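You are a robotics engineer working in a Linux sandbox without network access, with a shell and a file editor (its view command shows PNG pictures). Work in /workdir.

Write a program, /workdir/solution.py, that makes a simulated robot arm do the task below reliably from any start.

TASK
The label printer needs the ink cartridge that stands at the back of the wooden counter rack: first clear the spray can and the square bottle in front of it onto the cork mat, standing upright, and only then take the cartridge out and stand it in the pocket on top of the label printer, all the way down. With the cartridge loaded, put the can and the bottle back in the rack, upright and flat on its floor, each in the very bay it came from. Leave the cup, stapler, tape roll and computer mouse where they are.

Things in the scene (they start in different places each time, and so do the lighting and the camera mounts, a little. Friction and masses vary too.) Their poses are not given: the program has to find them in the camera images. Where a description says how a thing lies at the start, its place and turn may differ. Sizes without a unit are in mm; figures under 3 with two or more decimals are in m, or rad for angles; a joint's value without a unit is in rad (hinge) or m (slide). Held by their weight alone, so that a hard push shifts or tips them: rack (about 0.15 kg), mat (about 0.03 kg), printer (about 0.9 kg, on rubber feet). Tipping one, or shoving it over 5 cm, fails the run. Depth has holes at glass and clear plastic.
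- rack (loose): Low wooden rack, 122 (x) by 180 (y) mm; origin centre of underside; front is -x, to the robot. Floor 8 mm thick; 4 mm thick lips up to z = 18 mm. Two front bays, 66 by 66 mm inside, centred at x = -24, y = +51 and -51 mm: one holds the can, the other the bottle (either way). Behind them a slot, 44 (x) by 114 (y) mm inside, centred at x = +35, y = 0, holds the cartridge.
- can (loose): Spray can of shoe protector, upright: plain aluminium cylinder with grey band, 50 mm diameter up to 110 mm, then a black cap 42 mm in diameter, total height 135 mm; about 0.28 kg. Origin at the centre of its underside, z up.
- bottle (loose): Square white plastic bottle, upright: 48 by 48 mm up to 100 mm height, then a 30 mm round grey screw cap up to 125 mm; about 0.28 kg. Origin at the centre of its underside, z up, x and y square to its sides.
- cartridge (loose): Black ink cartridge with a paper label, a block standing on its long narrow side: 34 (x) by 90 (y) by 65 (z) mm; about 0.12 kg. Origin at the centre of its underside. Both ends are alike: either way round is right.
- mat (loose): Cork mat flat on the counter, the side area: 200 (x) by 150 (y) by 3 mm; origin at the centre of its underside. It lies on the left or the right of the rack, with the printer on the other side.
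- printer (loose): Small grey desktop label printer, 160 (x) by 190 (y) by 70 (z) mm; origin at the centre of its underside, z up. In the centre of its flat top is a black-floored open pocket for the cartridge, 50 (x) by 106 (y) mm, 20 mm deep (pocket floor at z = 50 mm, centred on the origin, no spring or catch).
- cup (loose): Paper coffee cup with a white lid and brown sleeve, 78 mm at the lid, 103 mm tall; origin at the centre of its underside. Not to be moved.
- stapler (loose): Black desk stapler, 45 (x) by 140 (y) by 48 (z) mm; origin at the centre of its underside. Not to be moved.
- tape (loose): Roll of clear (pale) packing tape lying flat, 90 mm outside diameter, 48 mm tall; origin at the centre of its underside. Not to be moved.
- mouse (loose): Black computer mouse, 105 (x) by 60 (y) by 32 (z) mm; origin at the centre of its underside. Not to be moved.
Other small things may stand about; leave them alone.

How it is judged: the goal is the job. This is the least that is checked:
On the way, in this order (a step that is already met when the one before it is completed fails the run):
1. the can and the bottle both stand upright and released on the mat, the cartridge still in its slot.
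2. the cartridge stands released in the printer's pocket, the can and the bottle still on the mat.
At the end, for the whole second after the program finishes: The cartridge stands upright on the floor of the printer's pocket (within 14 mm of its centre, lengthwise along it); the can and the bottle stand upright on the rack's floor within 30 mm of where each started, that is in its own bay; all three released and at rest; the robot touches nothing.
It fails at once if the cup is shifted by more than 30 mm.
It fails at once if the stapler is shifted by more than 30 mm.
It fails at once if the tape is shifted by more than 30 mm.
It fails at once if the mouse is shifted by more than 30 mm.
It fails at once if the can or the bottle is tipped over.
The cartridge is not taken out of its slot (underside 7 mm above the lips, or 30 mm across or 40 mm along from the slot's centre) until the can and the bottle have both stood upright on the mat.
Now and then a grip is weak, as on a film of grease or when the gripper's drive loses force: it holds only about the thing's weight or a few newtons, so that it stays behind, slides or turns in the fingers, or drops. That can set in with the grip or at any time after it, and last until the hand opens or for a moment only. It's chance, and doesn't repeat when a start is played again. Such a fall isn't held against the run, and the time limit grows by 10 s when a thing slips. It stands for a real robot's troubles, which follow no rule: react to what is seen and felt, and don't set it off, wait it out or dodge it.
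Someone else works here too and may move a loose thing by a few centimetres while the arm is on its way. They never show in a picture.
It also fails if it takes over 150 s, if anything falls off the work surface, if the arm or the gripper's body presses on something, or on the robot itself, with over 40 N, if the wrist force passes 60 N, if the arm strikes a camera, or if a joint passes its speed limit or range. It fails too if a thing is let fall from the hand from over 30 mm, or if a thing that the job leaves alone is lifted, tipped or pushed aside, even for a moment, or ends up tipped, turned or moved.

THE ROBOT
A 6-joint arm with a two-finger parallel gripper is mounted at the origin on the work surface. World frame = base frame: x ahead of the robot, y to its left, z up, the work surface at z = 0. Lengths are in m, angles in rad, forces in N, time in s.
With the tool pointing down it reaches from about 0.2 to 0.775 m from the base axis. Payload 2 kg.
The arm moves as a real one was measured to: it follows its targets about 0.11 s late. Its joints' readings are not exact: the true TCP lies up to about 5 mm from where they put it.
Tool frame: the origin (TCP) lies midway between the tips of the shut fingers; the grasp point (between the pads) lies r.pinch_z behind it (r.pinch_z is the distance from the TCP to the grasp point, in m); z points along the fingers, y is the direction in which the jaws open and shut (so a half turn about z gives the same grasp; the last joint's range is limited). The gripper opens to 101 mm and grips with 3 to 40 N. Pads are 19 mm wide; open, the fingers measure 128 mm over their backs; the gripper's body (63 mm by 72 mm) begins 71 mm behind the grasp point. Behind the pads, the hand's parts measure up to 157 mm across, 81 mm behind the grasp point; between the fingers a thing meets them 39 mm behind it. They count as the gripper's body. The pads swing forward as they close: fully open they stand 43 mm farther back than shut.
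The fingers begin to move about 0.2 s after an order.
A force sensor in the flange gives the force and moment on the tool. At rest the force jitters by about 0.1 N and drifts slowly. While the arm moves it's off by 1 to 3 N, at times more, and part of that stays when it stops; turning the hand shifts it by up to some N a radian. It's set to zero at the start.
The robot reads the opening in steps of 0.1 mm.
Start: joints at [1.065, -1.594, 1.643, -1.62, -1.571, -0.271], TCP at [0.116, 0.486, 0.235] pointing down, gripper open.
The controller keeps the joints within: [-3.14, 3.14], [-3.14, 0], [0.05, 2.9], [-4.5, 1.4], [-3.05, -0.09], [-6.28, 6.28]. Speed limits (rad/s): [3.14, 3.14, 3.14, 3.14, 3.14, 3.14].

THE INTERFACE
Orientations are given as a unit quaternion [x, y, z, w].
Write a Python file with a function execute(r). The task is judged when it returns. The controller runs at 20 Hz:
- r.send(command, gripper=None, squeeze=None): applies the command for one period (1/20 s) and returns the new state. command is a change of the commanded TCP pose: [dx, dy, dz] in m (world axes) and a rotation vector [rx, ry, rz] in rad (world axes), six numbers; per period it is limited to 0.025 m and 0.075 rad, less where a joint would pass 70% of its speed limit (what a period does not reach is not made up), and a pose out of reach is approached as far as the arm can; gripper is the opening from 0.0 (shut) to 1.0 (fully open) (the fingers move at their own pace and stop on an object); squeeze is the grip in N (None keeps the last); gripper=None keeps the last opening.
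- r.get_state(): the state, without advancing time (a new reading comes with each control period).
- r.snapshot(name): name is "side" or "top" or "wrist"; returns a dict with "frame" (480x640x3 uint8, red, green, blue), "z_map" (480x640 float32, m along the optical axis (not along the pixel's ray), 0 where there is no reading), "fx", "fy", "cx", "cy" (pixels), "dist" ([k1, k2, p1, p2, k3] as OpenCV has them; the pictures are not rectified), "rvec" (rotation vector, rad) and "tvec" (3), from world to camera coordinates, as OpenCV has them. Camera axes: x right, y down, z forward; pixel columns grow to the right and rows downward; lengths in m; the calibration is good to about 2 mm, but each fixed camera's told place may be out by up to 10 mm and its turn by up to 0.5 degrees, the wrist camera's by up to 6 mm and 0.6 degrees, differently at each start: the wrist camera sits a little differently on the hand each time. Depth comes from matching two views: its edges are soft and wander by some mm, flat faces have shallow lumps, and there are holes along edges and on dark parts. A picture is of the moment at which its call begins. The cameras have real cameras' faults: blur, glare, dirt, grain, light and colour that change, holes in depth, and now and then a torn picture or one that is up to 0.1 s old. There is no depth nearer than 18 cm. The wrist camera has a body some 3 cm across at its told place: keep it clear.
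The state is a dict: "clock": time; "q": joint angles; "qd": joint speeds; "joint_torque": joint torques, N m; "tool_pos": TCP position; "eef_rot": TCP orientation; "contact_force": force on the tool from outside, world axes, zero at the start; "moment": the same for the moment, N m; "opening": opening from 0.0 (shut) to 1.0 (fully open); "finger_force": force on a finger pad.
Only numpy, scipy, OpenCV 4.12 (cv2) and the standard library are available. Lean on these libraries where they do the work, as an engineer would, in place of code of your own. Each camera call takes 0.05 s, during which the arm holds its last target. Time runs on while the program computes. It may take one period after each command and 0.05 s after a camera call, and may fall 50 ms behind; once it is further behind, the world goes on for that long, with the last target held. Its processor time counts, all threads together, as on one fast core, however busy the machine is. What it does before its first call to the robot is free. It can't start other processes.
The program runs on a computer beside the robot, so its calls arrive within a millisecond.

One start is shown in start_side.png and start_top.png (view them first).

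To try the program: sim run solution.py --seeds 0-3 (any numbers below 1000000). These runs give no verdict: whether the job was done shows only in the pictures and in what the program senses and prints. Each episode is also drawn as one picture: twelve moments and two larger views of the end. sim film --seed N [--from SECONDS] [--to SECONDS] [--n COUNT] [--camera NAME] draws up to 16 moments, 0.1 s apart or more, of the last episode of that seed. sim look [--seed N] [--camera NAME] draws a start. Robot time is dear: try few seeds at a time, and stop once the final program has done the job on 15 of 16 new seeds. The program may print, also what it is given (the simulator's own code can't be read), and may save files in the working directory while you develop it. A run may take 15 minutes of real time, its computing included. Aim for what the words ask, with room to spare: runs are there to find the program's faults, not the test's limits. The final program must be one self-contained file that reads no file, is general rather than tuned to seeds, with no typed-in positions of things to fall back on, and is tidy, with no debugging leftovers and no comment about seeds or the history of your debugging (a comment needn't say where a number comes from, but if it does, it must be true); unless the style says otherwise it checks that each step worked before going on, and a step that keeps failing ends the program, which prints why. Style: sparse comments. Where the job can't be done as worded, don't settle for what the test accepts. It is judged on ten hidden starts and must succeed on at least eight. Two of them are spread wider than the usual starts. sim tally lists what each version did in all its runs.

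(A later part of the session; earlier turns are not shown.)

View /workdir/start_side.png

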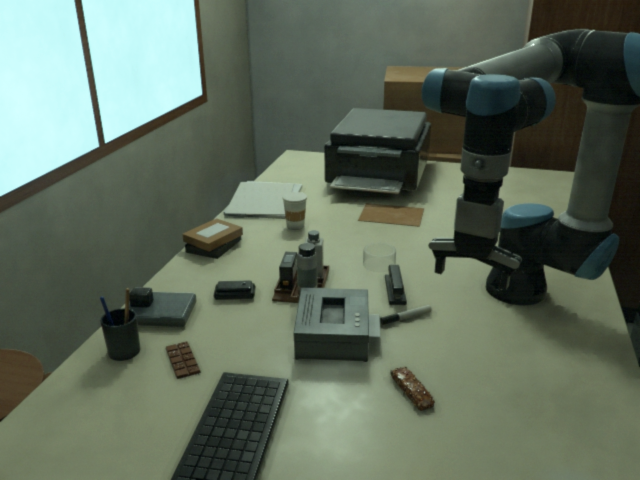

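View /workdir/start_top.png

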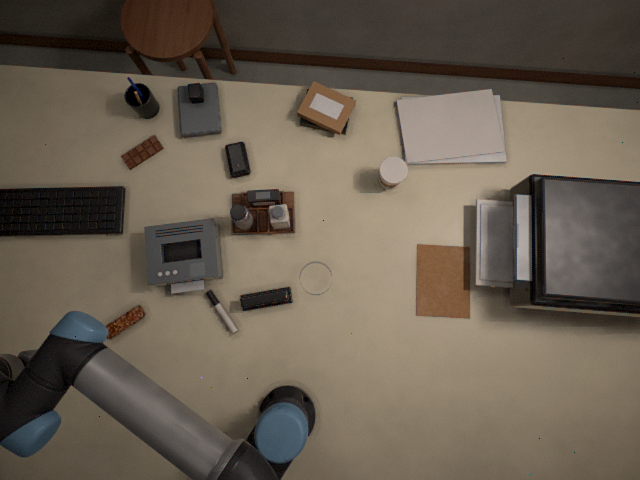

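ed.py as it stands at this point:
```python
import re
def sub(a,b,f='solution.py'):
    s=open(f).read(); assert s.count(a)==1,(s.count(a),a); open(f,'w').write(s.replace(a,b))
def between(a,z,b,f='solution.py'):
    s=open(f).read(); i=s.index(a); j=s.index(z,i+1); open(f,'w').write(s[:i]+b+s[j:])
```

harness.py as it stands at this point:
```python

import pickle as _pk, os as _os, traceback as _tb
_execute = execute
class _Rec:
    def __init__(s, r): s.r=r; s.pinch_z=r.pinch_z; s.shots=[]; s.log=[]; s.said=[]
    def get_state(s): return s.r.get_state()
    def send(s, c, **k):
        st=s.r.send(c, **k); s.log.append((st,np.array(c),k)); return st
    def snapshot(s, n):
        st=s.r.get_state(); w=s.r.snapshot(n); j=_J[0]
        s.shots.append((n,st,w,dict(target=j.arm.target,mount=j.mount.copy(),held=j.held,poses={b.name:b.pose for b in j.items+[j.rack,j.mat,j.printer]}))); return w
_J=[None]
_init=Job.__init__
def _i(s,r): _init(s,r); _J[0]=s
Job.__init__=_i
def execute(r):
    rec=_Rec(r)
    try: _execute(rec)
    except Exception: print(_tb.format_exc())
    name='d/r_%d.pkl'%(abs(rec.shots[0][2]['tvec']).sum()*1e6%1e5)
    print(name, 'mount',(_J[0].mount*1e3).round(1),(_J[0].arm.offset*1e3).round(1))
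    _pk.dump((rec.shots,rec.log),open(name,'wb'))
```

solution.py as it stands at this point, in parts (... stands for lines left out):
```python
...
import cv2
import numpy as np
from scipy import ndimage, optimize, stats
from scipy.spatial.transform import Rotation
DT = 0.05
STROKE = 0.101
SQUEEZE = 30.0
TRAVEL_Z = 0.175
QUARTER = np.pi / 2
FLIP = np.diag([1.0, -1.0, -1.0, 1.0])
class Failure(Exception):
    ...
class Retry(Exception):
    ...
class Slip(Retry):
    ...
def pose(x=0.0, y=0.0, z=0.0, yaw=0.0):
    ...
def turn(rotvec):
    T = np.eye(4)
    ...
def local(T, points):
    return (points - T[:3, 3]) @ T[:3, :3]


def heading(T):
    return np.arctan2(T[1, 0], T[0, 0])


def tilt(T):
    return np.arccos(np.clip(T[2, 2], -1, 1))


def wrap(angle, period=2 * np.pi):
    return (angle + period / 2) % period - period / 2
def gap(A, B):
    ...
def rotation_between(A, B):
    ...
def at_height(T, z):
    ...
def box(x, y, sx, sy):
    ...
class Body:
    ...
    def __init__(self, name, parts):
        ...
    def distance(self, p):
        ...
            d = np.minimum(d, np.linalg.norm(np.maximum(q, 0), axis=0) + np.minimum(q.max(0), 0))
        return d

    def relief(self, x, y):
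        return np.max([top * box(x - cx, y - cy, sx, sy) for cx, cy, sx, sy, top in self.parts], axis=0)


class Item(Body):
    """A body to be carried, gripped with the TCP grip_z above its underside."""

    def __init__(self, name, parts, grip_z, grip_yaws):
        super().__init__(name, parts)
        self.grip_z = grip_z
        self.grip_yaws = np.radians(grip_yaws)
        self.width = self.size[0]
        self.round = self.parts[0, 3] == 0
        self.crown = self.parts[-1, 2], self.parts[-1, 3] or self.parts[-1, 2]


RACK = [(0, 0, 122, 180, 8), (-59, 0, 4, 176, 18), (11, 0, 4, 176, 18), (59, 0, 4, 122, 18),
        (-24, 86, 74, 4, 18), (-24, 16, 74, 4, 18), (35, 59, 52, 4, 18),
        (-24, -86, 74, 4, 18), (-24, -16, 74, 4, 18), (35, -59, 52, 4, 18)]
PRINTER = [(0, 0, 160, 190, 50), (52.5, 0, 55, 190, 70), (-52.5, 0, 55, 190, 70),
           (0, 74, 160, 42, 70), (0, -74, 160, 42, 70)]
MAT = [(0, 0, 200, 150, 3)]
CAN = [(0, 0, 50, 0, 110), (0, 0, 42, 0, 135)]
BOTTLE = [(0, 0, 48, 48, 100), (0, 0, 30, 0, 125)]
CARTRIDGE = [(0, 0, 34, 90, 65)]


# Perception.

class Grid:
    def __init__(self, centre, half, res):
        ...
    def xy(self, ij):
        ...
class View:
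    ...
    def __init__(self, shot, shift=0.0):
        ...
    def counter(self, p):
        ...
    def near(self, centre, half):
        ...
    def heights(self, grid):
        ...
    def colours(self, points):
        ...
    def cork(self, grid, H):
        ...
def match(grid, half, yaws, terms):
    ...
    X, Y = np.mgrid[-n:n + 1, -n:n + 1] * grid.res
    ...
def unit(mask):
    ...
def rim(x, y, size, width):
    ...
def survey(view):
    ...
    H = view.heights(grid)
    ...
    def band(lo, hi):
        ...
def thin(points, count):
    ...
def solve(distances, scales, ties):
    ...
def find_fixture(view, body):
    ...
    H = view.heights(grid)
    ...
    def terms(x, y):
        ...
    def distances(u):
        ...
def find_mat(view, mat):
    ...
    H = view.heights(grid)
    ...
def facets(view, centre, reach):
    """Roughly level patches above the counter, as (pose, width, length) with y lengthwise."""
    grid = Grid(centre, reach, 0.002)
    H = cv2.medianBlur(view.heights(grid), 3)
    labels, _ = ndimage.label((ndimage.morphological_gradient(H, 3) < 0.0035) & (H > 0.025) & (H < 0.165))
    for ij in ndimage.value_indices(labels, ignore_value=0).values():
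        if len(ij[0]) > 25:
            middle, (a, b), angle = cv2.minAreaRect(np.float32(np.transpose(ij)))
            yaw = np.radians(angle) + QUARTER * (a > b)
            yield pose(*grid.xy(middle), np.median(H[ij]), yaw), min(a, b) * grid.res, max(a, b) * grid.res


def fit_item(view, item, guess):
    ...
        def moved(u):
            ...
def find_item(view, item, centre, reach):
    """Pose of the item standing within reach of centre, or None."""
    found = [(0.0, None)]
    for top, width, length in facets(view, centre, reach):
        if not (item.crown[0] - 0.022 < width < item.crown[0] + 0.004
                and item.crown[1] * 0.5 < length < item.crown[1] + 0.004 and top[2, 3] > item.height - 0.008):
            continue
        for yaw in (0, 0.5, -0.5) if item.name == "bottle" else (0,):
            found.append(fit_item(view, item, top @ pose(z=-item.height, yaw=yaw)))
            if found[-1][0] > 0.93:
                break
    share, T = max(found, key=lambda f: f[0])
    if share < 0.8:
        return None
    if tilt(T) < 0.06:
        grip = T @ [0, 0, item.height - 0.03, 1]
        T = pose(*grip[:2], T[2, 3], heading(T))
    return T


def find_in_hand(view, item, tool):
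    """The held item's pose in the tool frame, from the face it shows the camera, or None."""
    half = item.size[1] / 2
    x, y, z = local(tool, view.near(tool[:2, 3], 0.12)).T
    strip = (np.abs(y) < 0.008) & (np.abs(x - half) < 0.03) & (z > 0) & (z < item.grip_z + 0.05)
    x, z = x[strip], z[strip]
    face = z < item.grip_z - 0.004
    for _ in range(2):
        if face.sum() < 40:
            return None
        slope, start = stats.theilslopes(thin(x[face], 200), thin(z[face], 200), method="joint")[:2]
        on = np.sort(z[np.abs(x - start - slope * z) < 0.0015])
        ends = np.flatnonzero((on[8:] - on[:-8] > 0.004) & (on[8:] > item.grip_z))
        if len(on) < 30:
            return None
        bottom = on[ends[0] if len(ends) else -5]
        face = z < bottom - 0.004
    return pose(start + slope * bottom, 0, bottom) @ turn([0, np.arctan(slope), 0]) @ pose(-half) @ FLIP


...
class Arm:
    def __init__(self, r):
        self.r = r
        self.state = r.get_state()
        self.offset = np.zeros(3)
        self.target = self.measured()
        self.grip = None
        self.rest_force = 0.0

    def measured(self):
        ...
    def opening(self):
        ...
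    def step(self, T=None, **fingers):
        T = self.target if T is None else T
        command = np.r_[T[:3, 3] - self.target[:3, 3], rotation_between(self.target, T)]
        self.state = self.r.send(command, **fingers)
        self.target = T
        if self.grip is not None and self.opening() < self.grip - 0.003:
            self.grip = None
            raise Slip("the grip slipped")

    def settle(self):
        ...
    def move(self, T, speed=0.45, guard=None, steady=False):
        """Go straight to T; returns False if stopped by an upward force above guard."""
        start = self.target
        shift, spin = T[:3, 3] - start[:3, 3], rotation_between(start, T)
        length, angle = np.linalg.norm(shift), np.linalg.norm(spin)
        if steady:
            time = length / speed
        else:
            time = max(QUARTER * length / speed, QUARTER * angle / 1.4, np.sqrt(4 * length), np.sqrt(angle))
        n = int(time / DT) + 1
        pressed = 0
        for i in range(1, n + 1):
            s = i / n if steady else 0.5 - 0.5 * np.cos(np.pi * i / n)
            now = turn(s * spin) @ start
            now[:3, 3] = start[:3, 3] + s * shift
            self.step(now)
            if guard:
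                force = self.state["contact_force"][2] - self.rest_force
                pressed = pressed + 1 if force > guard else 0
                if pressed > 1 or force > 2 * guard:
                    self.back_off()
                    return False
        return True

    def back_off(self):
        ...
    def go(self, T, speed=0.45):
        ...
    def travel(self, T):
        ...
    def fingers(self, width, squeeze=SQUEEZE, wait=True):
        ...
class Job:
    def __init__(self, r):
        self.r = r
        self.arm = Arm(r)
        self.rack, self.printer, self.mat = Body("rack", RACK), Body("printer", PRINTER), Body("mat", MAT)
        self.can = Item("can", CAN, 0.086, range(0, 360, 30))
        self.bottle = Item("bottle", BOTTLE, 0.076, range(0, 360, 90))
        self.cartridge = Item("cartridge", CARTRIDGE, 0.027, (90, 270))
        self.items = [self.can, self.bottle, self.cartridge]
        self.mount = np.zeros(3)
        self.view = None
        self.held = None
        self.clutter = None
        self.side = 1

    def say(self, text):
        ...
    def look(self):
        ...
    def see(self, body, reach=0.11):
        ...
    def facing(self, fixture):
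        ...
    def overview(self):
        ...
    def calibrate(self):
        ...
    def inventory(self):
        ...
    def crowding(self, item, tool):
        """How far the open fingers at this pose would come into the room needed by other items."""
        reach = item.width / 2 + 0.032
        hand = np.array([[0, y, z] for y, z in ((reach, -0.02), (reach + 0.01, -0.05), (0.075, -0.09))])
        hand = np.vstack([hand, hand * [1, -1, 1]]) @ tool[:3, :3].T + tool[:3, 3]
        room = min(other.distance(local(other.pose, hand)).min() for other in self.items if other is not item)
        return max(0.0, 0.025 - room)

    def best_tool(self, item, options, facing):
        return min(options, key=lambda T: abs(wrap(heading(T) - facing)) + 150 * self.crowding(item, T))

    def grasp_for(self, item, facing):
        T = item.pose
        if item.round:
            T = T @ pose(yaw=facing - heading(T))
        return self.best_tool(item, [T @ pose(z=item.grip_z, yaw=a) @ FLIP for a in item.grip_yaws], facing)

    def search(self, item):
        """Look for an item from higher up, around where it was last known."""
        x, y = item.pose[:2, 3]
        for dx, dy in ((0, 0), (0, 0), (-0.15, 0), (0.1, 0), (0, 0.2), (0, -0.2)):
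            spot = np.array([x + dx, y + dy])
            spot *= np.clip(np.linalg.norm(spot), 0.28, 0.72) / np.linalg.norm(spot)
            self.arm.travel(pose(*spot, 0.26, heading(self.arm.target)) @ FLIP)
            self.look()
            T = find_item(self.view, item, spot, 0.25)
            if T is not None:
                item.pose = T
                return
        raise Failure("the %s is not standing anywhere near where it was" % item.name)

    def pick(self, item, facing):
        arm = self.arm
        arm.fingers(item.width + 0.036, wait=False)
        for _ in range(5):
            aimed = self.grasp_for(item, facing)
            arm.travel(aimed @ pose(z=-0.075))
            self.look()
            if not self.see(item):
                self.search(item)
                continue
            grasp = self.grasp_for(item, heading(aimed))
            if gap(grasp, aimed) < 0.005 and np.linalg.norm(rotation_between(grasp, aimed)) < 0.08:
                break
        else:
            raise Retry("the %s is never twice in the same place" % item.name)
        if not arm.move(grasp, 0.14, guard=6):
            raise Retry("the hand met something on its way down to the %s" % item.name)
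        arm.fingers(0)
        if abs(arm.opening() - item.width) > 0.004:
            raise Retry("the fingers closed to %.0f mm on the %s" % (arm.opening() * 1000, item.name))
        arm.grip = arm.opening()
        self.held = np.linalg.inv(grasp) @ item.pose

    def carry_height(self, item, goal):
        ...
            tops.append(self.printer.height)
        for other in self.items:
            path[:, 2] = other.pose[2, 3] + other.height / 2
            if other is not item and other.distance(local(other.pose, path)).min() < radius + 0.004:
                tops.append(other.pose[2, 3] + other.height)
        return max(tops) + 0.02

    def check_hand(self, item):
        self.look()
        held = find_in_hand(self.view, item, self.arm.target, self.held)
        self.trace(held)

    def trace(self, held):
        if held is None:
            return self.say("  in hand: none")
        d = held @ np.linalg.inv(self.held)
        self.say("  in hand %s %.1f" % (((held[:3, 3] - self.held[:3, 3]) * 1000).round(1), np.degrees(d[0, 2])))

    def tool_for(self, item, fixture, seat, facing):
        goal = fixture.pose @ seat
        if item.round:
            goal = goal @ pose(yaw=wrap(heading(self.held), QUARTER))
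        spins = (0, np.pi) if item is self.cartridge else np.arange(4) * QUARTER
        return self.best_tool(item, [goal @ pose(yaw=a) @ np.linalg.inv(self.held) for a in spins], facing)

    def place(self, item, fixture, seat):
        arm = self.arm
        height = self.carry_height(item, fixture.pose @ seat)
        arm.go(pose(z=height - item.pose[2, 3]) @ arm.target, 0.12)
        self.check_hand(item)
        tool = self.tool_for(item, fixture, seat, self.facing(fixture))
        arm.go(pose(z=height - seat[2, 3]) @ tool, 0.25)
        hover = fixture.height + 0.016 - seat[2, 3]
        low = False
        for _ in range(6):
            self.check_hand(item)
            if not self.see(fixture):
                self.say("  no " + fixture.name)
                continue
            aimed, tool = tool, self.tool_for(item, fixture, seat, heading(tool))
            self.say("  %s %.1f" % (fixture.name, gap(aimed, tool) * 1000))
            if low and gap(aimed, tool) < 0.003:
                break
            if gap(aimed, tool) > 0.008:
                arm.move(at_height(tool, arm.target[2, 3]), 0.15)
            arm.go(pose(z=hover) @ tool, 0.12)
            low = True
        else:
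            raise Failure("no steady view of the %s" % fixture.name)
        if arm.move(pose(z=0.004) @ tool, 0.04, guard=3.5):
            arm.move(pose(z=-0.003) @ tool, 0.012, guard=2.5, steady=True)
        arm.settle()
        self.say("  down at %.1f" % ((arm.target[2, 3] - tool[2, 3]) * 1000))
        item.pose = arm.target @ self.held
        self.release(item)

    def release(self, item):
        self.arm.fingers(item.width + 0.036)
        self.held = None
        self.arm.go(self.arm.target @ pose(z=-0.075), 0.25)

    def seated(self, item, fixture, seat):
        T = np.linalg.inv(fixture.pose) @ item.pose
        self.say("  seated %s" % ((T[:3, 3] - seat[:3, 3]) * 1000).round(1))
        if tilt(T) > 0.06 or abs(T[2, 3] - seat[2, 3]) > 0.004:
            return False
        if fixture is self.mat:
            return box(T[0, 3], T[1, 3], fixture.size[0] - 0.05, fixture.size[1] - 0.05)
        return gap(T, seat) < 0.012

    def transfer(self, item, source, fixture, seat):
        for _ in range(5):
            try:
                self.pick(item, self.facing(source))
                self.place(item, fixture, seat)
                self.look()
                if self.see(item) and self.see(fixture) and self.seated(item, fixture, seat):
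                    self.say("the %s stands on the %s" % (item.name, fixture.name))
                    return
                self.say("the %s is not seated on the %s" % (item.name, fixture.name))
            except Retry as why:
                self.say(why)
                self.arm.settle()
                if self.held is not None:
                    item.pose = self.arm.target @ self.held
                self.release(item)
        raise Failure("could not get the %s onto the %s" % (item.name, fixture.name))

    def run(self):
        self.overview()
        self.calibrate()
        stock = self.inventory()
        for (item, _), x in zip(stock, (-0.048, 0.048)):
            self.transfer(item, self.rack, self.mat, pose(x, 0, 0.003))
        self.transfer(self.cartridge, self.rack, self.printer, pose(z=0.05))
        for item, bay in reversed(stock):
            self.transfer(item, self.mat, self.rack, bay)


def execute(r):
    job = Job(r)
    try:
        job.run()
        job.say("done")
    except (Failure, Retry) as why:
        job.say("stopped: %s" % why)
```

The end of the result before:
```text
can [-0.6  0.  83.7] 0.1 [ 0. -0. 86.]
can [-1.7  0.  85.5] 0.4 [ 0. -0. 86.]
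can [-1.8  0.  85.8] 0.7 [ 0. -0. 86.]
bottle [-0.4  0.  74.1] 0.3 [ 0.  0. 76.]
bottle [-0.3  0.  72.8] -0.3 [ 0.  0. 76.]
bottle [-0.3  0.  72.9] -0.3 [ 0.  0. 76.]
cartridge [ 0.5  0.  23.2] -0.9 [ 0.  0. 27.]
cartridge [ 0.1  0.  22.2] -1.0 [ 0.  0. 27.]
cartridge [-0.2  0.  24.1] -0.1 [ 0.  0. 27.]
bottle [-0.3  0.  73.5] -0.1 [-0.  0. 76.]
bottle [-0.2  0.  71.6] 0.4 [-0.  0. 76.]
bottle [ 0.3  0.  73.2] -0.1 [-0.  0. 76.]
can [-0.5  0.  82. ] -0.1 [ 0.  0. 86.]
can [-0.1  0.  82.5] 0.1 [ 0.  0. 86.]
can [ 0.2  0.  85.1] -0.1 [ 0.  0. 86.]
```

```bash
cd /workdir; cat > e2.py <<'E'
from ed import *
sub('CARTRIDGE = [(0, 0, 34, 90, 65)]','CARTRIDGE = [(0, 0, 90, 34, 65)]')
between('class Item','RACK = ','''class Item(Body):
    """A body to be carried, gripped across its y with the TCP grip_z above its underside."""

    def __init__(self, name, parts, grip_z, symmetry):
        super().__init__(name, parts)
        self.grip_z = grip_z
        self.spins = np.arange(symmetry) * 2 * np.pi / symmetry
        self.width = self.size[1]
        self.round = self.parts[0, 3] == 0
        self.crown = self.parts[-1, 2], self.parts[-1, 3] or self.parts[-1, 2]


''')
sub("0.086, range(0, 360, 30))","0.086, 4)");sub("0.076, range(0, 360, 90))","0.076, 4)");sub("0.027, (90, 270))","0.027, 2)")
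sub('as (pose, width, length) with y lengthwise','as (pose, length, width) with x lengthwise')
sub('QUARTER * (a > b)','QUARTER * (a < b)')
sub('min(a, b) * grid.res, max(a, b) * grid.res','max(a, b) * grid.res, min(a, b) * grid.res')
sub('for top, width, length in','for top, length, width in')
sub('''item.crown[0] - 0.022 < width < item.crown[0] + 0.004
                and item.crown[1] * 0.5 < length < item.crown[1] + 0.004''','''item.crown[1] - 0.022 < width < item.crown[1] + 0.004
                and item.crown[0] * 0.5 < length < item.crown[0] + 0.004''')
sub('half = item.size[1] / 2','half = item.size[0] / 2')
sub('''    return pose(start + slope * bottom''','''    bottom += 0.002  # depth fades out short of an edge
    return pose(start + slope * bottom''')
sub('''def tilt(T)''','''def hand_yaw(T):
    """Heading of the hand's camera side, taken from the jaw axis so that pitch does not change it."""
    return np.arctan2(T[0, 1], -T[1, 1])


def tilt(T)''')
sub('''        self.grip = None
        self.rest_force''','''        self.yaw = hand_yaw(self.target)
        self.grip = None
        self.rest_force''')
sub('''        self.target = T
''','''        self.target = T
        self.yaw += wrap(hand_yaw(T) - self.yaw)
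''')
between("        shift, spin =","        n = int(time",'''        shift = T[:3, 3] - start[:3, 3]
        spin = wrap(hand_yaw(T) - self.yaw)
        if abs(self.yaw + spin) > 3.7:  # the long way round keeps the last joint in range
            spin -= np.sign(spin) * 2 * np.pi
        lean = rotation_between(start, pose(yaw=-spin) @ T)
        length, angle = np.linalg.norm(shift), np.hypot(spin, np.linalg.norm(lean))
        wrist = abs(spin - np.arctan2(T[1, 3], T[0, 3]) + np.arctan2(start[1, 3], start[0, 3]))
        if steady:
            time = length / speed
        else:
            time = max(QUARTER * max(length / speed, angle / 1.4, wrist / 1.8), np.sqrt(4 * length), np.sqrt(angle))
''')
sub("now = turn(s * spin) @ start","now = pose(yaw=s * spin) @ turn(s * lean) @ start")
between("    def best_tool","    def search",'''    def best_tool(self, item, options, facing):
        return min(options, key=lambda T: abs(wrap(hand_yaw(T) - facing)) + 150 * self.crowding(item, T))

    def grasp_for(self, item, facing):
        T, spins = item.pose, item.spins
        if item.round:
            spins = facing - heading(T) + np.radians(np.arange(0, 360, 30))
        return self.best_tool(item, [T @ pose(z=item.grip_z, yaw=a) @ FLIP for a in spins], facing)

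''')
sub("self.held = np.linalg.inv(grasp) @ item.pose","self.held = pose(z=item.grip_z) @ FLIP")
between("    def check_hand","def execute",'''    def check_hand(self, item):
        """Look, and take note of any slide or turn of the item between the pads."""
        for _ in range(3):
            self.look()
            seen = find_in_hand(self.view, item, self.arm.target)
            if seen is not None:
                break
        else:
            return
        self.say("  in hand %s %.1f" % ((seen[:3, 3] * 1000).round(1), np.degrees(seen[0, 2])))
        self.held[0, 3] = seen[0, 3]
        if seen[2, 3] > self.held[2, 3] + 0.004:
            self.held[2, 3] = seen[2, 3]
        if abs(seen[0, 2] - self.held[0, 2]) > 0.05:
            self.held[:3, :3] = seen[:3, :3]

    def tool_for(self, item, fixture, seat, facing):
        options = [fixture.pose @ seat @ pose(yaw=a) @ np.linalg.inv(self.held) for a in item.spins]
        return self.best_tool(item, options, facing)

    def regain(self, item):
        """After a slip, go on with what is left of the grip, if anything."""
        self.arm.fingers(0, squeeze=40)
        if self.arm.opening() < item.crown[1] - 0.008:
            raise Retry("the %s is no longer in the hand" % item.name)
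        self.say("the %s has slid in the fingers" % item.name)
        self.arm.grip = self.arm.opening()
        self.check_hand(item)

    def set_down(self, item, tool):
        """Lower the item until it is felt to land, and let go."""
        arm = self.arm
        if arm.target[2, 3] < tool[2, 3] + 0.005 or arm.move(pose(z=0.005) @ tool, 0.04, guard=3.5):
            arm.move(pose(z=-0.003) @ tool, 0.012, guard=2.5, steady=True)
        arm.grip = None
        arm.settle()
        self.say("  down at %.1f" % ((arm.target[2, 3] - tool[2, 3]) * 1000))

    def lift(self, item, height):
        """Raise the item; if the grip does not hold, put it straight back."""
        arm = self.arm
        grasp = arm.target
        try:
            arm.go(pose(z=height - item.pose[2, 3]) @ grasp, 0.12)
            self.check_hand(item)
            if self.held[2, 3] < item.grip_z + 0.006:
                return
        except Slip:
            self.regain(item)
        self.set_down(item, grasp @ pose(z=item.grip_z - self.held[2, 3]))
        raise Retry("the grip on the %s is weak" % item.name)

    def deliver(self, item, fixture, seat, height):
        arm = self.arm
        tool = self.tool_for(item, fixture, seat, self.facing(fixture))
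        if gap(arm.target, tool) > 0.01:
            if arm.target[2, 3] < tool[2, 3] + height - seat[2, 3] - 0.008:
                arm.move(at_height(arm.target, tool[2, 3] + height - seat[2, 3]), 0.12)
            arm.go(pose(z=height - seat[2, 3]) @ tool, 0.25)
        hover = fixture.height + 0.016 - seat[2, 3]
        for _ in range(7):
            self.check_hand(item)
            if not self.see(fixture):
                self.say("  no " + fixture.name)
                arm.go(pose(z=height - seat[2, 3]) @ arm.target @ pose(-0.02) @ pose(z=arm.target[2, 3] - tool[2, 3]))
                continue
            tool = self.tool_for(item, fixture, seat, hand_yaw(tool))
            self.say("  %s %.1f" % (fixture.name, gap(arm.target, tool) * 1000))
            if gap(arm.target, tool) < 0.004 and arm.target[2, 3] < tool[2, 3] + hover + 0.005:
                return self.set_down(item, tool)
            if gap(arm.target, tool) > 0.008:
                arm.move(at_height(tool, max(arm.target[2, 3], tool[2, 3] + hover)), 0.15)
            arm.go(pose(z=hover) @ tool, 0.12)
        raise Failure("no steady view of the %s" % fixture.name)

    def place(self, item, fixture, seat):
        height = self.carry_height(item, fixture.pose @ seat)
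        self.lift(item, height)
        while True:
            try:
                return self.deliver(item, fixture, seat, height)
            except Slip:
                self.regain(item)

    def release(self, item):
        arm = self.arm
        if self.held is not None:
            item.pose = arm.target @ self.held
            self.held = None
            arm.fingers(item.width + 0.036)
        else:
            arm.fingers(STROKE)
        arm.go(arm.target @ pose(z=-0.075), 0.25)

    def seated(self, item, fixture, seat):
        T = np.linalg.inv(fixture.pose @ seat) @ item.pose
        self.say("  seated %s" % (T[:3, 3] * 1000).round(1))
        return tilt(T) < 0.06 and abs(T[2, 3]) < 0.004 and np.hypot(*T[:2, 3]) < (0.02 if fixture is self.mat else 0.012)

    def transfer(self, item, source, fixture, seat):
        for _ in range(5):
            try:
                self.pick(item, self.facing(source))
                self.place(item, fixture, seat)
            except Retry as why:
                self.say(why)
            self.release(item)
            self.look()
            if not self.see(item):
                self.search(item)
            if gap(item.pose, fixture.pose @ seat) < 0.06:
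                self.see(fixture)
                if self.seated(item, fixture, seat):
                    self.say("the %s stands on the %s" % (item.name, fixture.name))
                    return
                source = fixture
        raise Failure("could not get the %s onto the %s" % (item.name, fixture.name))

    def run(self):
        self.overview()
        self.calibrate()
        stock = self.inventory()
        for (item, _), x in zip(stock, (-0.05, 0.05)):
            self.transfer(item, self.rack, self.mat, pose(x, 0, 0.003))
        self.transfer(self.cartridge, self.rack, self.printer, pose(z=0.05, yaw=QUARTER))
        for item, bay in reversed(stock):
            self.transfer(item, self.mat, self.rack, bay)


''')
s=open('solution.py').read()
s=s.replace('heading(aimed)','hand_yaw(aimed)').replace('heading(self.arm.target)','hand_yaw(self.arm.target)')
open('solution.py','w').write(s)
E
python3 e2.py; sed -i 's/held=j.held,/held=None if j.held is None else j.held.copy(),/' harness.py; cat solution.py harness.py > dev.py; sim run dev.py --seeds 0,2-8 > o.txt || sim run dev.py --seeds 2-9 > o.txt; cat o.txt
```

```text
seed 0: ran (70.23 s, 1.68 s of it while the program computed)
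  peaks (forces smoothed over 0.04 s; joint_speed as a share of its limit): {'wrist_N': 10.22, 'joint_speed': 0.59}
  printed:
     13.1 s    in hand [ 0.1  0.  74.8] -0.4
     15.4 s    in hand [-0.2  0.  74.4] -0.5
     15.4 s    mat 9.1
     16.6 s    in hand [-0.2  0.  75.2] -0.7
     16.6 s    mat 0.0
     17.8 s    down at 0.7
     19.3 s    seated [ 0.2  1.8 -0.2]
     19.3 s  the bottle stands on the mat
     24.5 s    in hand [-0.1  0.  86.2] 0.0
     27.0 s    in hand [ 0.   0.  84.4] -0.2
     27.0 s    mat 4.2
     27.9 s    in hand [-0.5  0.  89.3] 0.0
     27.9 s    mat 0.5
     29.2 s    down at 0.5
     30.7 s    seated [ 1.1  1.9 -0.3]
     30.7 s  the can stands on the mat
     36.3 s    in hand [ 1.1  0.  26.7] -2.4
     39.9 s    in hand [-0.  0. 26.] -1.4
     40.0 s    printer 5.6
     40.5 s    in hand [ 0.3  0.  26. ] -2.0
     40.6 s    printer 1.3
     42.7 s    down at 0.8
     44.3 s    seated [-0.9  0.7  0.3]
     44.3 s  the cartridge stands on the printer
     50.4 s    in hand [-1.   0.  84.9] 0.1
     52.9 s    in hand [-0.9  0.  86.1] 0.0
     52.9 s    rack 0.4
     53.7 s    in hand [-0.6  0.  87.9] 0.1
     53.8 s    rack 0.7
     55.4 s    down at 0.7
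     57.0 s    seated [ 0.7  0.4 -0.1]
     57.0 s  the can stands on the rack
     62.3 s    in hand [-0.6  0.  76.4] 0.2
     64.7 s    in hand [ 0.4  0.  74.4] -0.0
     64.8 s    rack 1.2
     65.5 s    in hand [-0.2  0.  73. ] 0.3
     65.6 s    rack 0.5
     67.3 s    down at 0.5
     68.8 s    seated [ 1.1 -0.5 -0.1]
     68.8 s  the bottle stands on the rack
     68.8 s  done
    d/r_68017.pkl mount [ 2.3 -3.   0. ] [ 1.3 -0.2  0.7]
seed 2: ran (65.08 s, 1.78 s of it while the program computed)
  peaks (forces smoothed over 0.04 s; joint_speed as a share of its limit): {'wrist_N': 9.65, 'joint_speed': 0.56}; upsets: ['mat was moved 19 mm at 13.9 s']
  printed:
     13.0 s    in hand [ 0.7  0.  72.8] -0.9
     15.2 s    in hand [ 0.9  0.  72.2] -1.3
     15.2 s    mat 15.7
     16.4 s    in hand [ 0.5  0.  73.3] -0.8
     16.4 s    mat 0.3
     17.6 s    down at 1.7
     19.1 s    seated [-0.2  1.6  0.4]
     19.1 s  the bottle stands on the mat
     23.7 s    in hand [ 0.3  0.  84.4] -0.1
     25.6 s    in hand [ 1.1  0.  83.6] -0.9
     25.6 s    mat 2.2
     26.5 s    in hand [ 1.3  0.  79.8] -1.1
     26.5 s    mat 0.2
     27.7 s    down at 1.4
     29.2 s    seated [-0.2  1.6  0.5]
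     29.2 s  the can stands on the mat
     34.7 s    in hand [-0.1  0.  26.5] 0.9
     36.9 s    in hand [-1.1  0.  27.6] 2.0
     37.0 s    printer 3.6
     37.5 s    in hand [-1.5  0.  28.1] 2.2
     37.6 s    printer 0.3
     39.6 s    down at 1.3
     41.2 s    seated [ 0.7 -1.   1. ]
     41.2 s  the cartridge stands on the printer
     46.5 s    in hand [-0.5  0.  83.3] -0.2
     48.4 s    in hand [-0.5  0.  84.8] -0.2
     48.4 s    rack 0.5
     49.2 s    in hand [-0.8  0.  82.6] -0.1
     49.3 s    rack 0.3
     50.9 s    down at 1.1
     52.5 s    seated [ 0.7 -0.1  0.5]
     52.5 s  the can stands on the rack
     57.4 s    in hand [ 0.5  0.  71.6] -0.7
     59.5 s    in hand [-0.4  0.  71.5] -0.2
     59.6 s    rack 1.3
     60.4 s    in hand [-0.2  0.  72.3] -0.2
     60.4 s    rack 0.6
     62.1 s    down at 0.8
     63.7 s    seated [ 0.6 -0.3  0.2]
     63.7 s  the bottle stands on the rack
     63.7 s  done
    d/r_65416.pkl mount [ 4.3 -0.4  0. ] [ 1.2 -0.3  2.7]
seed 3: ran (65.78 s, 1.68 s of it while the program computed)
  peaks (forces smoothed over 0.04 s; joint_speed as a share of its limit): {'wrist_N': 11.5, 'joint_speed': 0.57}; upsets: ['mat was moved 25 mm at 9.1 s']
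  printed:
     11.9 s    in hand [-0.6  0.  86.5] 0.3
     13.9 s    in hand [-1.5  0.  84.3] 0.2
     13.9 s    mat 32.7
     15.2 s    in hand [-1.9  0.  93.1] 0.6
     15.2 s    mat 3.4
     16.4 s    down at -3.0
     17.9 s    seated [-5.4 -0.3 -0.5]
     17.9 s  the can stands on the mat
     22.6 s    in hand [-0.1  0.  73.9] -0.1
     25.0 s    in hand [-0.5  0.  71.9] -0.0
     25.0 s    mat 0.4
     26.0 s    in hand [-0.5  0.  75. ] -0.1
     26.0 s    mat 0.0
     27.3 s    down at 0.1
     28.8 s    seated [ 0.5 -2.  -0.5]
     28.8 s  the bottle stands on the mat
     34.5 s    in hand [ 1.4  0.  26.4] -3.0
     37.1 s    in hand [ 1.   0.  26.7] -4.0
     37.1 s    printer 4.3
     37.7 s    in hand [ 0.4  0.  26.5] -2.0
     37.8 s    printer 0.8
     39.6 s    down at 3.0
     41.2 s    seated [ 0.2 -1.1  0.1]
     41.2 s  the cartridge stands on the printer
     47.0 s    in hand [-0.6  0.  75.2] 0.2
     49.4 s    in hand [-0.6  0.  73.6] 0.3
     49.5 s    rack 1.6
     50.2 s    in hand [-0.2  0.  73.2] 0.1
     50.3 s    rack 0.1
     52.0 s    down at 0.5
     53.5 s    seated [ 1.1 -0.3 -0.6]
     53.5 s  the bottle stands on the rack
     58.3 s    in hand [-1.   0.  83.6] 0.1
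     60.2 s    in hand [-0.5  0.  85.9] 0.3
     60.3 s    rack 1.2
     61.1 s    in hand [-0.6  0.  85.1] 0.3
     61.1 s    rack 0.2
     62.8 s    down at 0.2
     64.4 s    seated [ 1.5 -0.6 -0.6]
     64.4 s  the can stands on the rack
     64.4 s  done
    d/r_15117.pkl mount [-1.4 -0.8  0. ] [ 1.2 -0.5  0. ]
seed 4: stopped at 65.13 s: the program stopped with an error, or used up its computing time (65.13 s, 1.63 s of it while the program computed)
  peaks (forces smoothed over 0.04 s; joint_speed as a share of its limit): {'wrist_N': 14.48, 'joint_speed': 0.56}
  printed:
    Traceback (most recent call last):
      File "/workdir/dev.py", line 797, in execute
        _pk.dump((rec.shots,rec.log),open(name,'wb'))
        ~~~~~~~~^^^^^^^^^^^^^^^^^^^^^^^^^^^^^^^^^^^^^
    OSError: [Errno 27] File too large
     12.9 s    in hand [ 0.4  0.  75.3] -0.5
     14.8 s    in hand [ 0.9  0.  74.2] -0.9
     14.8 s    mat 4.6
     15.7 s    in hand [ 1.   0.  76.2] -1.1
     15.7 s    mat 6.1
     16.2 s    in hand [ 0.9  0.  75.5] -0.7
     16.2 s    mat 12.5
     16.8 s    in hand [ 0.6  0.  76.1] -0.7
     16.8 s    mat 9.2
     17.4 s    in hand [ 0.9  0.  76. ] -0.7
     17.4 s    mat 3.2
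     18.7 s    down at 0.4
     20.2 s    seated [-5.5  1.3 -0.4]
     20.2 s  the bottle stands on the mat
     25.1 s    in hand [ 0.6  0.  86.5] -0.7
     27.3 s    in hand [ 1.4  0.  86. ] -1.1
     27.3 s    mat 2.1
     28.3 s    in hand [ 0.9  0.  87.9] -0.8
     28.3 s    mat 0.5
     29.6 s    down at 0.3
     31.1 s    seated [ 0.4  1.6 -0.4]
     31.1 s  the can stands on the mat
     36.5 s    in hand [ 1.9  0.  24.7] -3.7
     38.5 s    in hand [ 0.9  0.  25.6] -2.0
     38.5 s    printer 5.2
     39.1 s    in hand [ 1.1  0.  23.6] -2.9
     39.2 s    printer 0.3
     41.0 s    down at 3.6
     42.5 s    seated [-0.6 -0.3  0.3]
     42.5 s  the cartridge stands on the printer
     47.7 s    in hand [-0.7  0.  83.7] -0.0
     50.0 s    in hand [-1.1  0.  85.6] -0.2
     50.1 s    rack 0.6
     50.8 s    in hand [-1.3  0.  85.5] 0.1
     50.9 s    rack 0.5
     52.5 s    down at 0.6
     54.1 s    seated [ 1.5 -0.5 -0.3]
     54.1 s  the can stands on the rack
     59.1 s    in hand [-0.6  0.  74.9] -0.4
     60.9 s    in hand [-0.9  0.  74.7] -0.2
     61.0 s    rack 1.8
     61.8 s    in hand [-0.9  0.  73.8] 0.1
     61.9 s    rack 0.2
     63.5 s    down at 0.0
     65.1 s    seated [ 1.  -0.5 -0.4]
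     65.1 s  the bottle stands on the rack
     65.1 s  done
    d/r_8046.pkl mount [-1.2 -0.5  0. ] [ 1.2 -0.5  3.9]
seed 5: ran (67.63 s, 1.68 s of it while the program computed)
  peaks (forces smoothed over 0.04 s; joint_speed as a share of its limit): {'wrist_N': 16.1, 'joint_speed': 0.59}
  printed:
     11.8 s    in hand [-0.1  0.  71.5] 0.2
     14.3 s    in hand [-0.7  0.  74.9] 0.2
     14.3 s    mat 2.7
     15.2 s    in hand [-0.7  0.  75.1] 0.0
     15.2 s    mat 0.0
     16.5 s    down at 0.9
     18.0 s    seated [ 0.8 -1.5 -0.2]
     18.0 s  the bottle stands on the mat
     23.3 s    in hand [-0.6  0.  84.5] 0.4
     25.6 s    in hand [-0.7  0.  87.5] 0.3
     25.6 s    mat 4.3
     26.6 s    in hand [-0.7  0.  89. ] 0.3
     26.6 s    mat 3.0
     27.8 s    down at 0.9
     29.3 s    seated [ 1.5 -1.8 -0.1]
     29.3 s  the can stands on the mat
     35.5 s    in hand [ 1.1  0.  26. ] -1.8
     37.7 s    in hand [ 0.5  0.  29.2] -1.5
     37.8 s    printer 2.6
     38.7 s    in hand [ 0.   0.  27.7] -0.9
     38.8 s    printer 0.6
     40.8 s    down at 0.9
     42.4 s    seated [0.7 0.  0.5]
     42.4 s  the cartridge stands on the printer
     47.9 s    in hand [-1.4  0.  84.9] 0.8
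     50.2 s    in hand [-1.5  0.  88.1] 0.6
     50.3 s    rack 0.9
     51.0 s    in hand [-1.3  0.  87.4] 0.8
     51.1 s    rack 0.4
     52.7 s    down at 0.6
     54.3 s    seated [ 0.7 -0.9 -0.2]
     54.3 s  the can stands on the rack
     59.7 s    in hand [-0.9  0.  74.9] 0.7
     62.0 s    in hand [-0.5  0.  74.7] 0.7
     62.1 s    rack 0.8
     62.8 s    in hand [-0.7  0.  73.6] 1.1
     62.9 s    rack 0.5
     64.6 s    down at 0.2
     66.2 s    seated [ 1.1 -1.2 -0.2]
     66.2 s  the bottle stands on the rack
     66.2 s  done
    d/r_30683.pkl mount [-3.7 -1.7  0. ] [ 1.2 -0.3  3.4]
seed 6: ran (70.14 s, 1.74 s of it while the program computed)
  peaks (forces smoothed over 0.04 s; joint_speed as a share of its limit): {'wrist_N': 18.43, 'joint_speed': 0.62}
  printed:
     12.9 s    in hand [-0.3  0.  83.1] 0.2
     15.3 s    in hand [ 0.5  0.  84.8] -0.6
     15.3 s    mat 6.1
     16.3 s    in hand [ 0.3  0.  86.7] -0.2
     16.3 s    mat 0.2
     17.5 s    down at 0.8
     19.0 s    seated [-2.5  2.6 -0.4]
     19.0 s  the can stands on the mat
     24.0 s    in hand [ 0.5  0.  75.3] -0.1
     26.7 s    in hand [ 1.2  0.  72.7] -0.6
     26.7 s    mat 2.7
     27.6 s    in hand [ 1.3  0.  74.9] -0.9
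     27.6 s    mat 0.1
     28.9 s    down at 0.3
     30.4 s    seated [ 0.1  1.4 -0.5]
     30.4 s  the bottle stands on the mat
     36.4 s    in hand [ 0.2  0.  24.8] -0.6
     39.7 s    in hand [-0.2  0.  25.9] -1.1
     39.8 s    printer 6.6
     40.4 s    in hand [-1.   0.  29.7] 0.9
     40.4 s    printer 1.1
     42.3 s    down at 2.8
     43.9 s    seated [ 0.6 -0.6  0.1]
     43.9 s  the cartridge stands on the printer
     50.3 s    in hand [-0.3  0.  74.5] -0.3
     52.9 s    in hand [-0.7  0.  72.7] 0.3
     53.0 s    rack 0.1
     53.8 s    in hand [-0.4  0.  73.2] 0.0
     53.8 s    rack 0.2
     55.5 s    down at 0.3
     57.1 s    seated [ 0.2 -0.5 -0.4]
     57.1 s  the bottle stands on the rack
     62.2 s    in hand [-0.2  0.  83.8] -0.2
     64.6 s    in hand [-0.4  0.  82.3] -0.1
     64.7 s    rack 1.9
     65.4 s    in hand [-1.   0.  84.8] 0.5
     65.5 s    rack 0.8
     67.2 s    down at 0.1
     68.8 s    seated [ 2.   0.2 -0.5]
     68.8 s  the can stands on the rack
     68.8 s  done
    d/r_13977.pkl mount [-1.  -2.2  0. ] [ 1.3 -0.3 -0.8]
seed 7: stopped at 66.29 s: the program stopped with an error, or used up its computing time (66.29 s, 1.59 s of it while the program computed)
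  peaks (forces smoothed over 0.04 s; joint_speed as a share of its limit): {'wrist_N': 10.62, 'joint_speed': 0.57}
  printed:
    Traceback (most recent call last):
      File "/workdir/dev.py", line 797, in execute
        _pk.dump((rec.shots,rec.log),open(name,'wb'))
        ~~~~~~~~^^^^^^^^^^^^^^^^^^^^^^^^^^^^^^^^^^^^^
    OSError: [Errno 27] File too large
     13.0 s    in hand [ 0.1  0.  76.3] 0.0
     15.4 s    in hand [ 0.4  0.  74.9] -0.4
     15.4 s    mat 8.3
     16.5 s    in hand [ 0.3  0.  75.9] -0.4
     16.5 s    mat 4.3
     17.0 s    in hand [ 0.1  0.  78.5] -0.2
     17.0 s    mat 0.2
     18.1 s    down at 1.7
     19.6 s    seated [0.6 1.5 0.6]
     19.6 s  the bottle stands on the mat
     24.6 s    in hand [ 0.3  0.  85.6] -0.1
     27.2 s    in hand [ 0.4  0.  84.6] -0.3
     27.2 s    mat 3.0
     28.1 s    in hand [ 0.4  0.  85.6] -0.2
     28.1 s    mat 0.0
     29.3 s    down at 1.8
     30.8 s    seated [ 1.2 -1.   0.7]
     30.8 s  the can stands on the mat
     36.5 s    in hand [ 0.8  0.  25.4] -0.5
     38.7 s    in hand [ 1.4  0.  26.3] -3.2
     38.7 s    printer 5.9
     39.3 s    in hand [ 1.3  0.  27.3] -2.4
     39.4 s    printer 0.3
     41.2 s    down at 3.7
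     42.7 s    seated [-0.5 -0.   1.2]
     42.7 s  the cartridge stands on the printer
     47.9 s    in hand [-1.1  0.  85.7] 0.2
     50.4 s    in hand [-1.7  0.  83.6] 0.5
     50.5 s    rack 0.6
     51.3 s    in hand [-1.7  0.  86.9] 0.6
     51.4 s    rack 0.0
     53.0 s    down at 1.4
     54.5 s    seated [1.  0.4 0.7]
     54.5 s  the can stands on the rack
     59.8 s    in hand [-0.6  0.  74.7] 0.2
     62.2 s    in hand [-0.9  0.  75.2] 0.6
     62.3 s    rack 2.0
     63.0 s    in hand [-0.9  0.  74.9] 0.4
     63.1 s    rack 0.4
     64.7 s    down at 1.2
     66.3 s    seated [1.2 0.  0.6]
     66.3 s  the bottle stands on the rack
     66.3 s  done
    d/r_96698.pkl mount [-0.8  1.7  0. ] [ 1.2 -0.4  2.4]
seed 8: ran (68.33 s, 1.72 s of it while the program computed)
  peaks (forces smoothed over 0.04 s; joint_speed as a share of its limit): {'wrist_N': 8.97, 'joint_speed': 0.56}; upsets: ['mat was moved 16 mm at 10.8 s']
  printed:
     12.5 s    in hand [-0.  0. 85.] 0.2
     14.6 s    in hand [ 0.   0.  86.3] 0.1
     14.6 s    mat 21.2
     15.8 s    in hand [ 0.1  0.  87.9] -0.0
     15.8 s    mat 0.1
     17.1 s    down at 0.1
     18.6 s    seated [-5.4 -0.4 -0.8]
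     18.6 s  the can stands on the mat
     23.6 s    in hand [ 0.1  0.  75. ] 0.1
     25.8 s    in hand [ 0.5  0.  74.3] 0.0
     25.8 s    mat 3.1
     27.1 s    in hand [ 1.   0.  74.7] -0.7
     27.1 s    mat 0.5
     28.4 s    down at 0.1
     29.9 s    seated [ 0.2  0.7 -0.8]
     29.9 s  the bottle stands on the mat
     35.8 s    in hand [ 1.5  0.  25.2] -2.4
     39.0 s    in hand [ 0.1  0.  26. ] -1.3
     39.1 s    printer 8.8
     39.8 s    in hand [-0.1  0.  26.4] -0.9
     39.9 s    printer 0.5
     42.0 s    down at 0.3
     43.6 s    seated [-0.2 -0.1 -0.2]
     43.6 s  the cartridge stands on the printer
     49.5 s    in hand [-0.4  0.  74.6] 0.0
     51.6 s    in hand [-1.2  0.  71.4] 0.5
     51.7 s    rack 0.5
     52.5 s    in hand [-0.9  0.  72.5] 0.2
     52.6 s    rack 0.7
     54.3 s    down at 0.2
     55.9 s    seated [ 0.8 -0.7 -0.7]
     55.9 s  the bottle stands on the rack
     60.7 s    in hand [-1.2  0.  85.1] 0.5
     62.8 s    in hand [-1.6  0.  83.5] 1.0
     62.8 s    rack 1.3
     63.6 s    in hand [-1.2  0.  84.2] 0.7
     63.7 s    rack 0.4
     65.4 s    down at -0.0
     67.0 s    seated [ 0.9  0.3 -0.9]
     67.0 s  the can stands on the rack
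     67.0 s  done
    d/r_69402.pkl mount [0.6 2.6 0. ] [ 1.2 -0.2  0.2]
seed 0 drawn, picture: /workdir/pics/film_19_0.png
seed 2 drawn, picture: /workdir/pics/film_19_2.png
seed 3 drawn, picture: /workdir/pics/film_19_3.png
seed 4 drawn, picture: /workdir/pics/film_19_4.png
seed 5 drawn, picture: /workdir/pics/film_19_5.png
seed 6 drawn, picture: /workdir/pics/film_19_6.png
seed 7 drawn, picture: /workdir/pics/film_19_7.png
seed 8 drawn, picture: /workdir/pics/film_19_8.png
8 run
```

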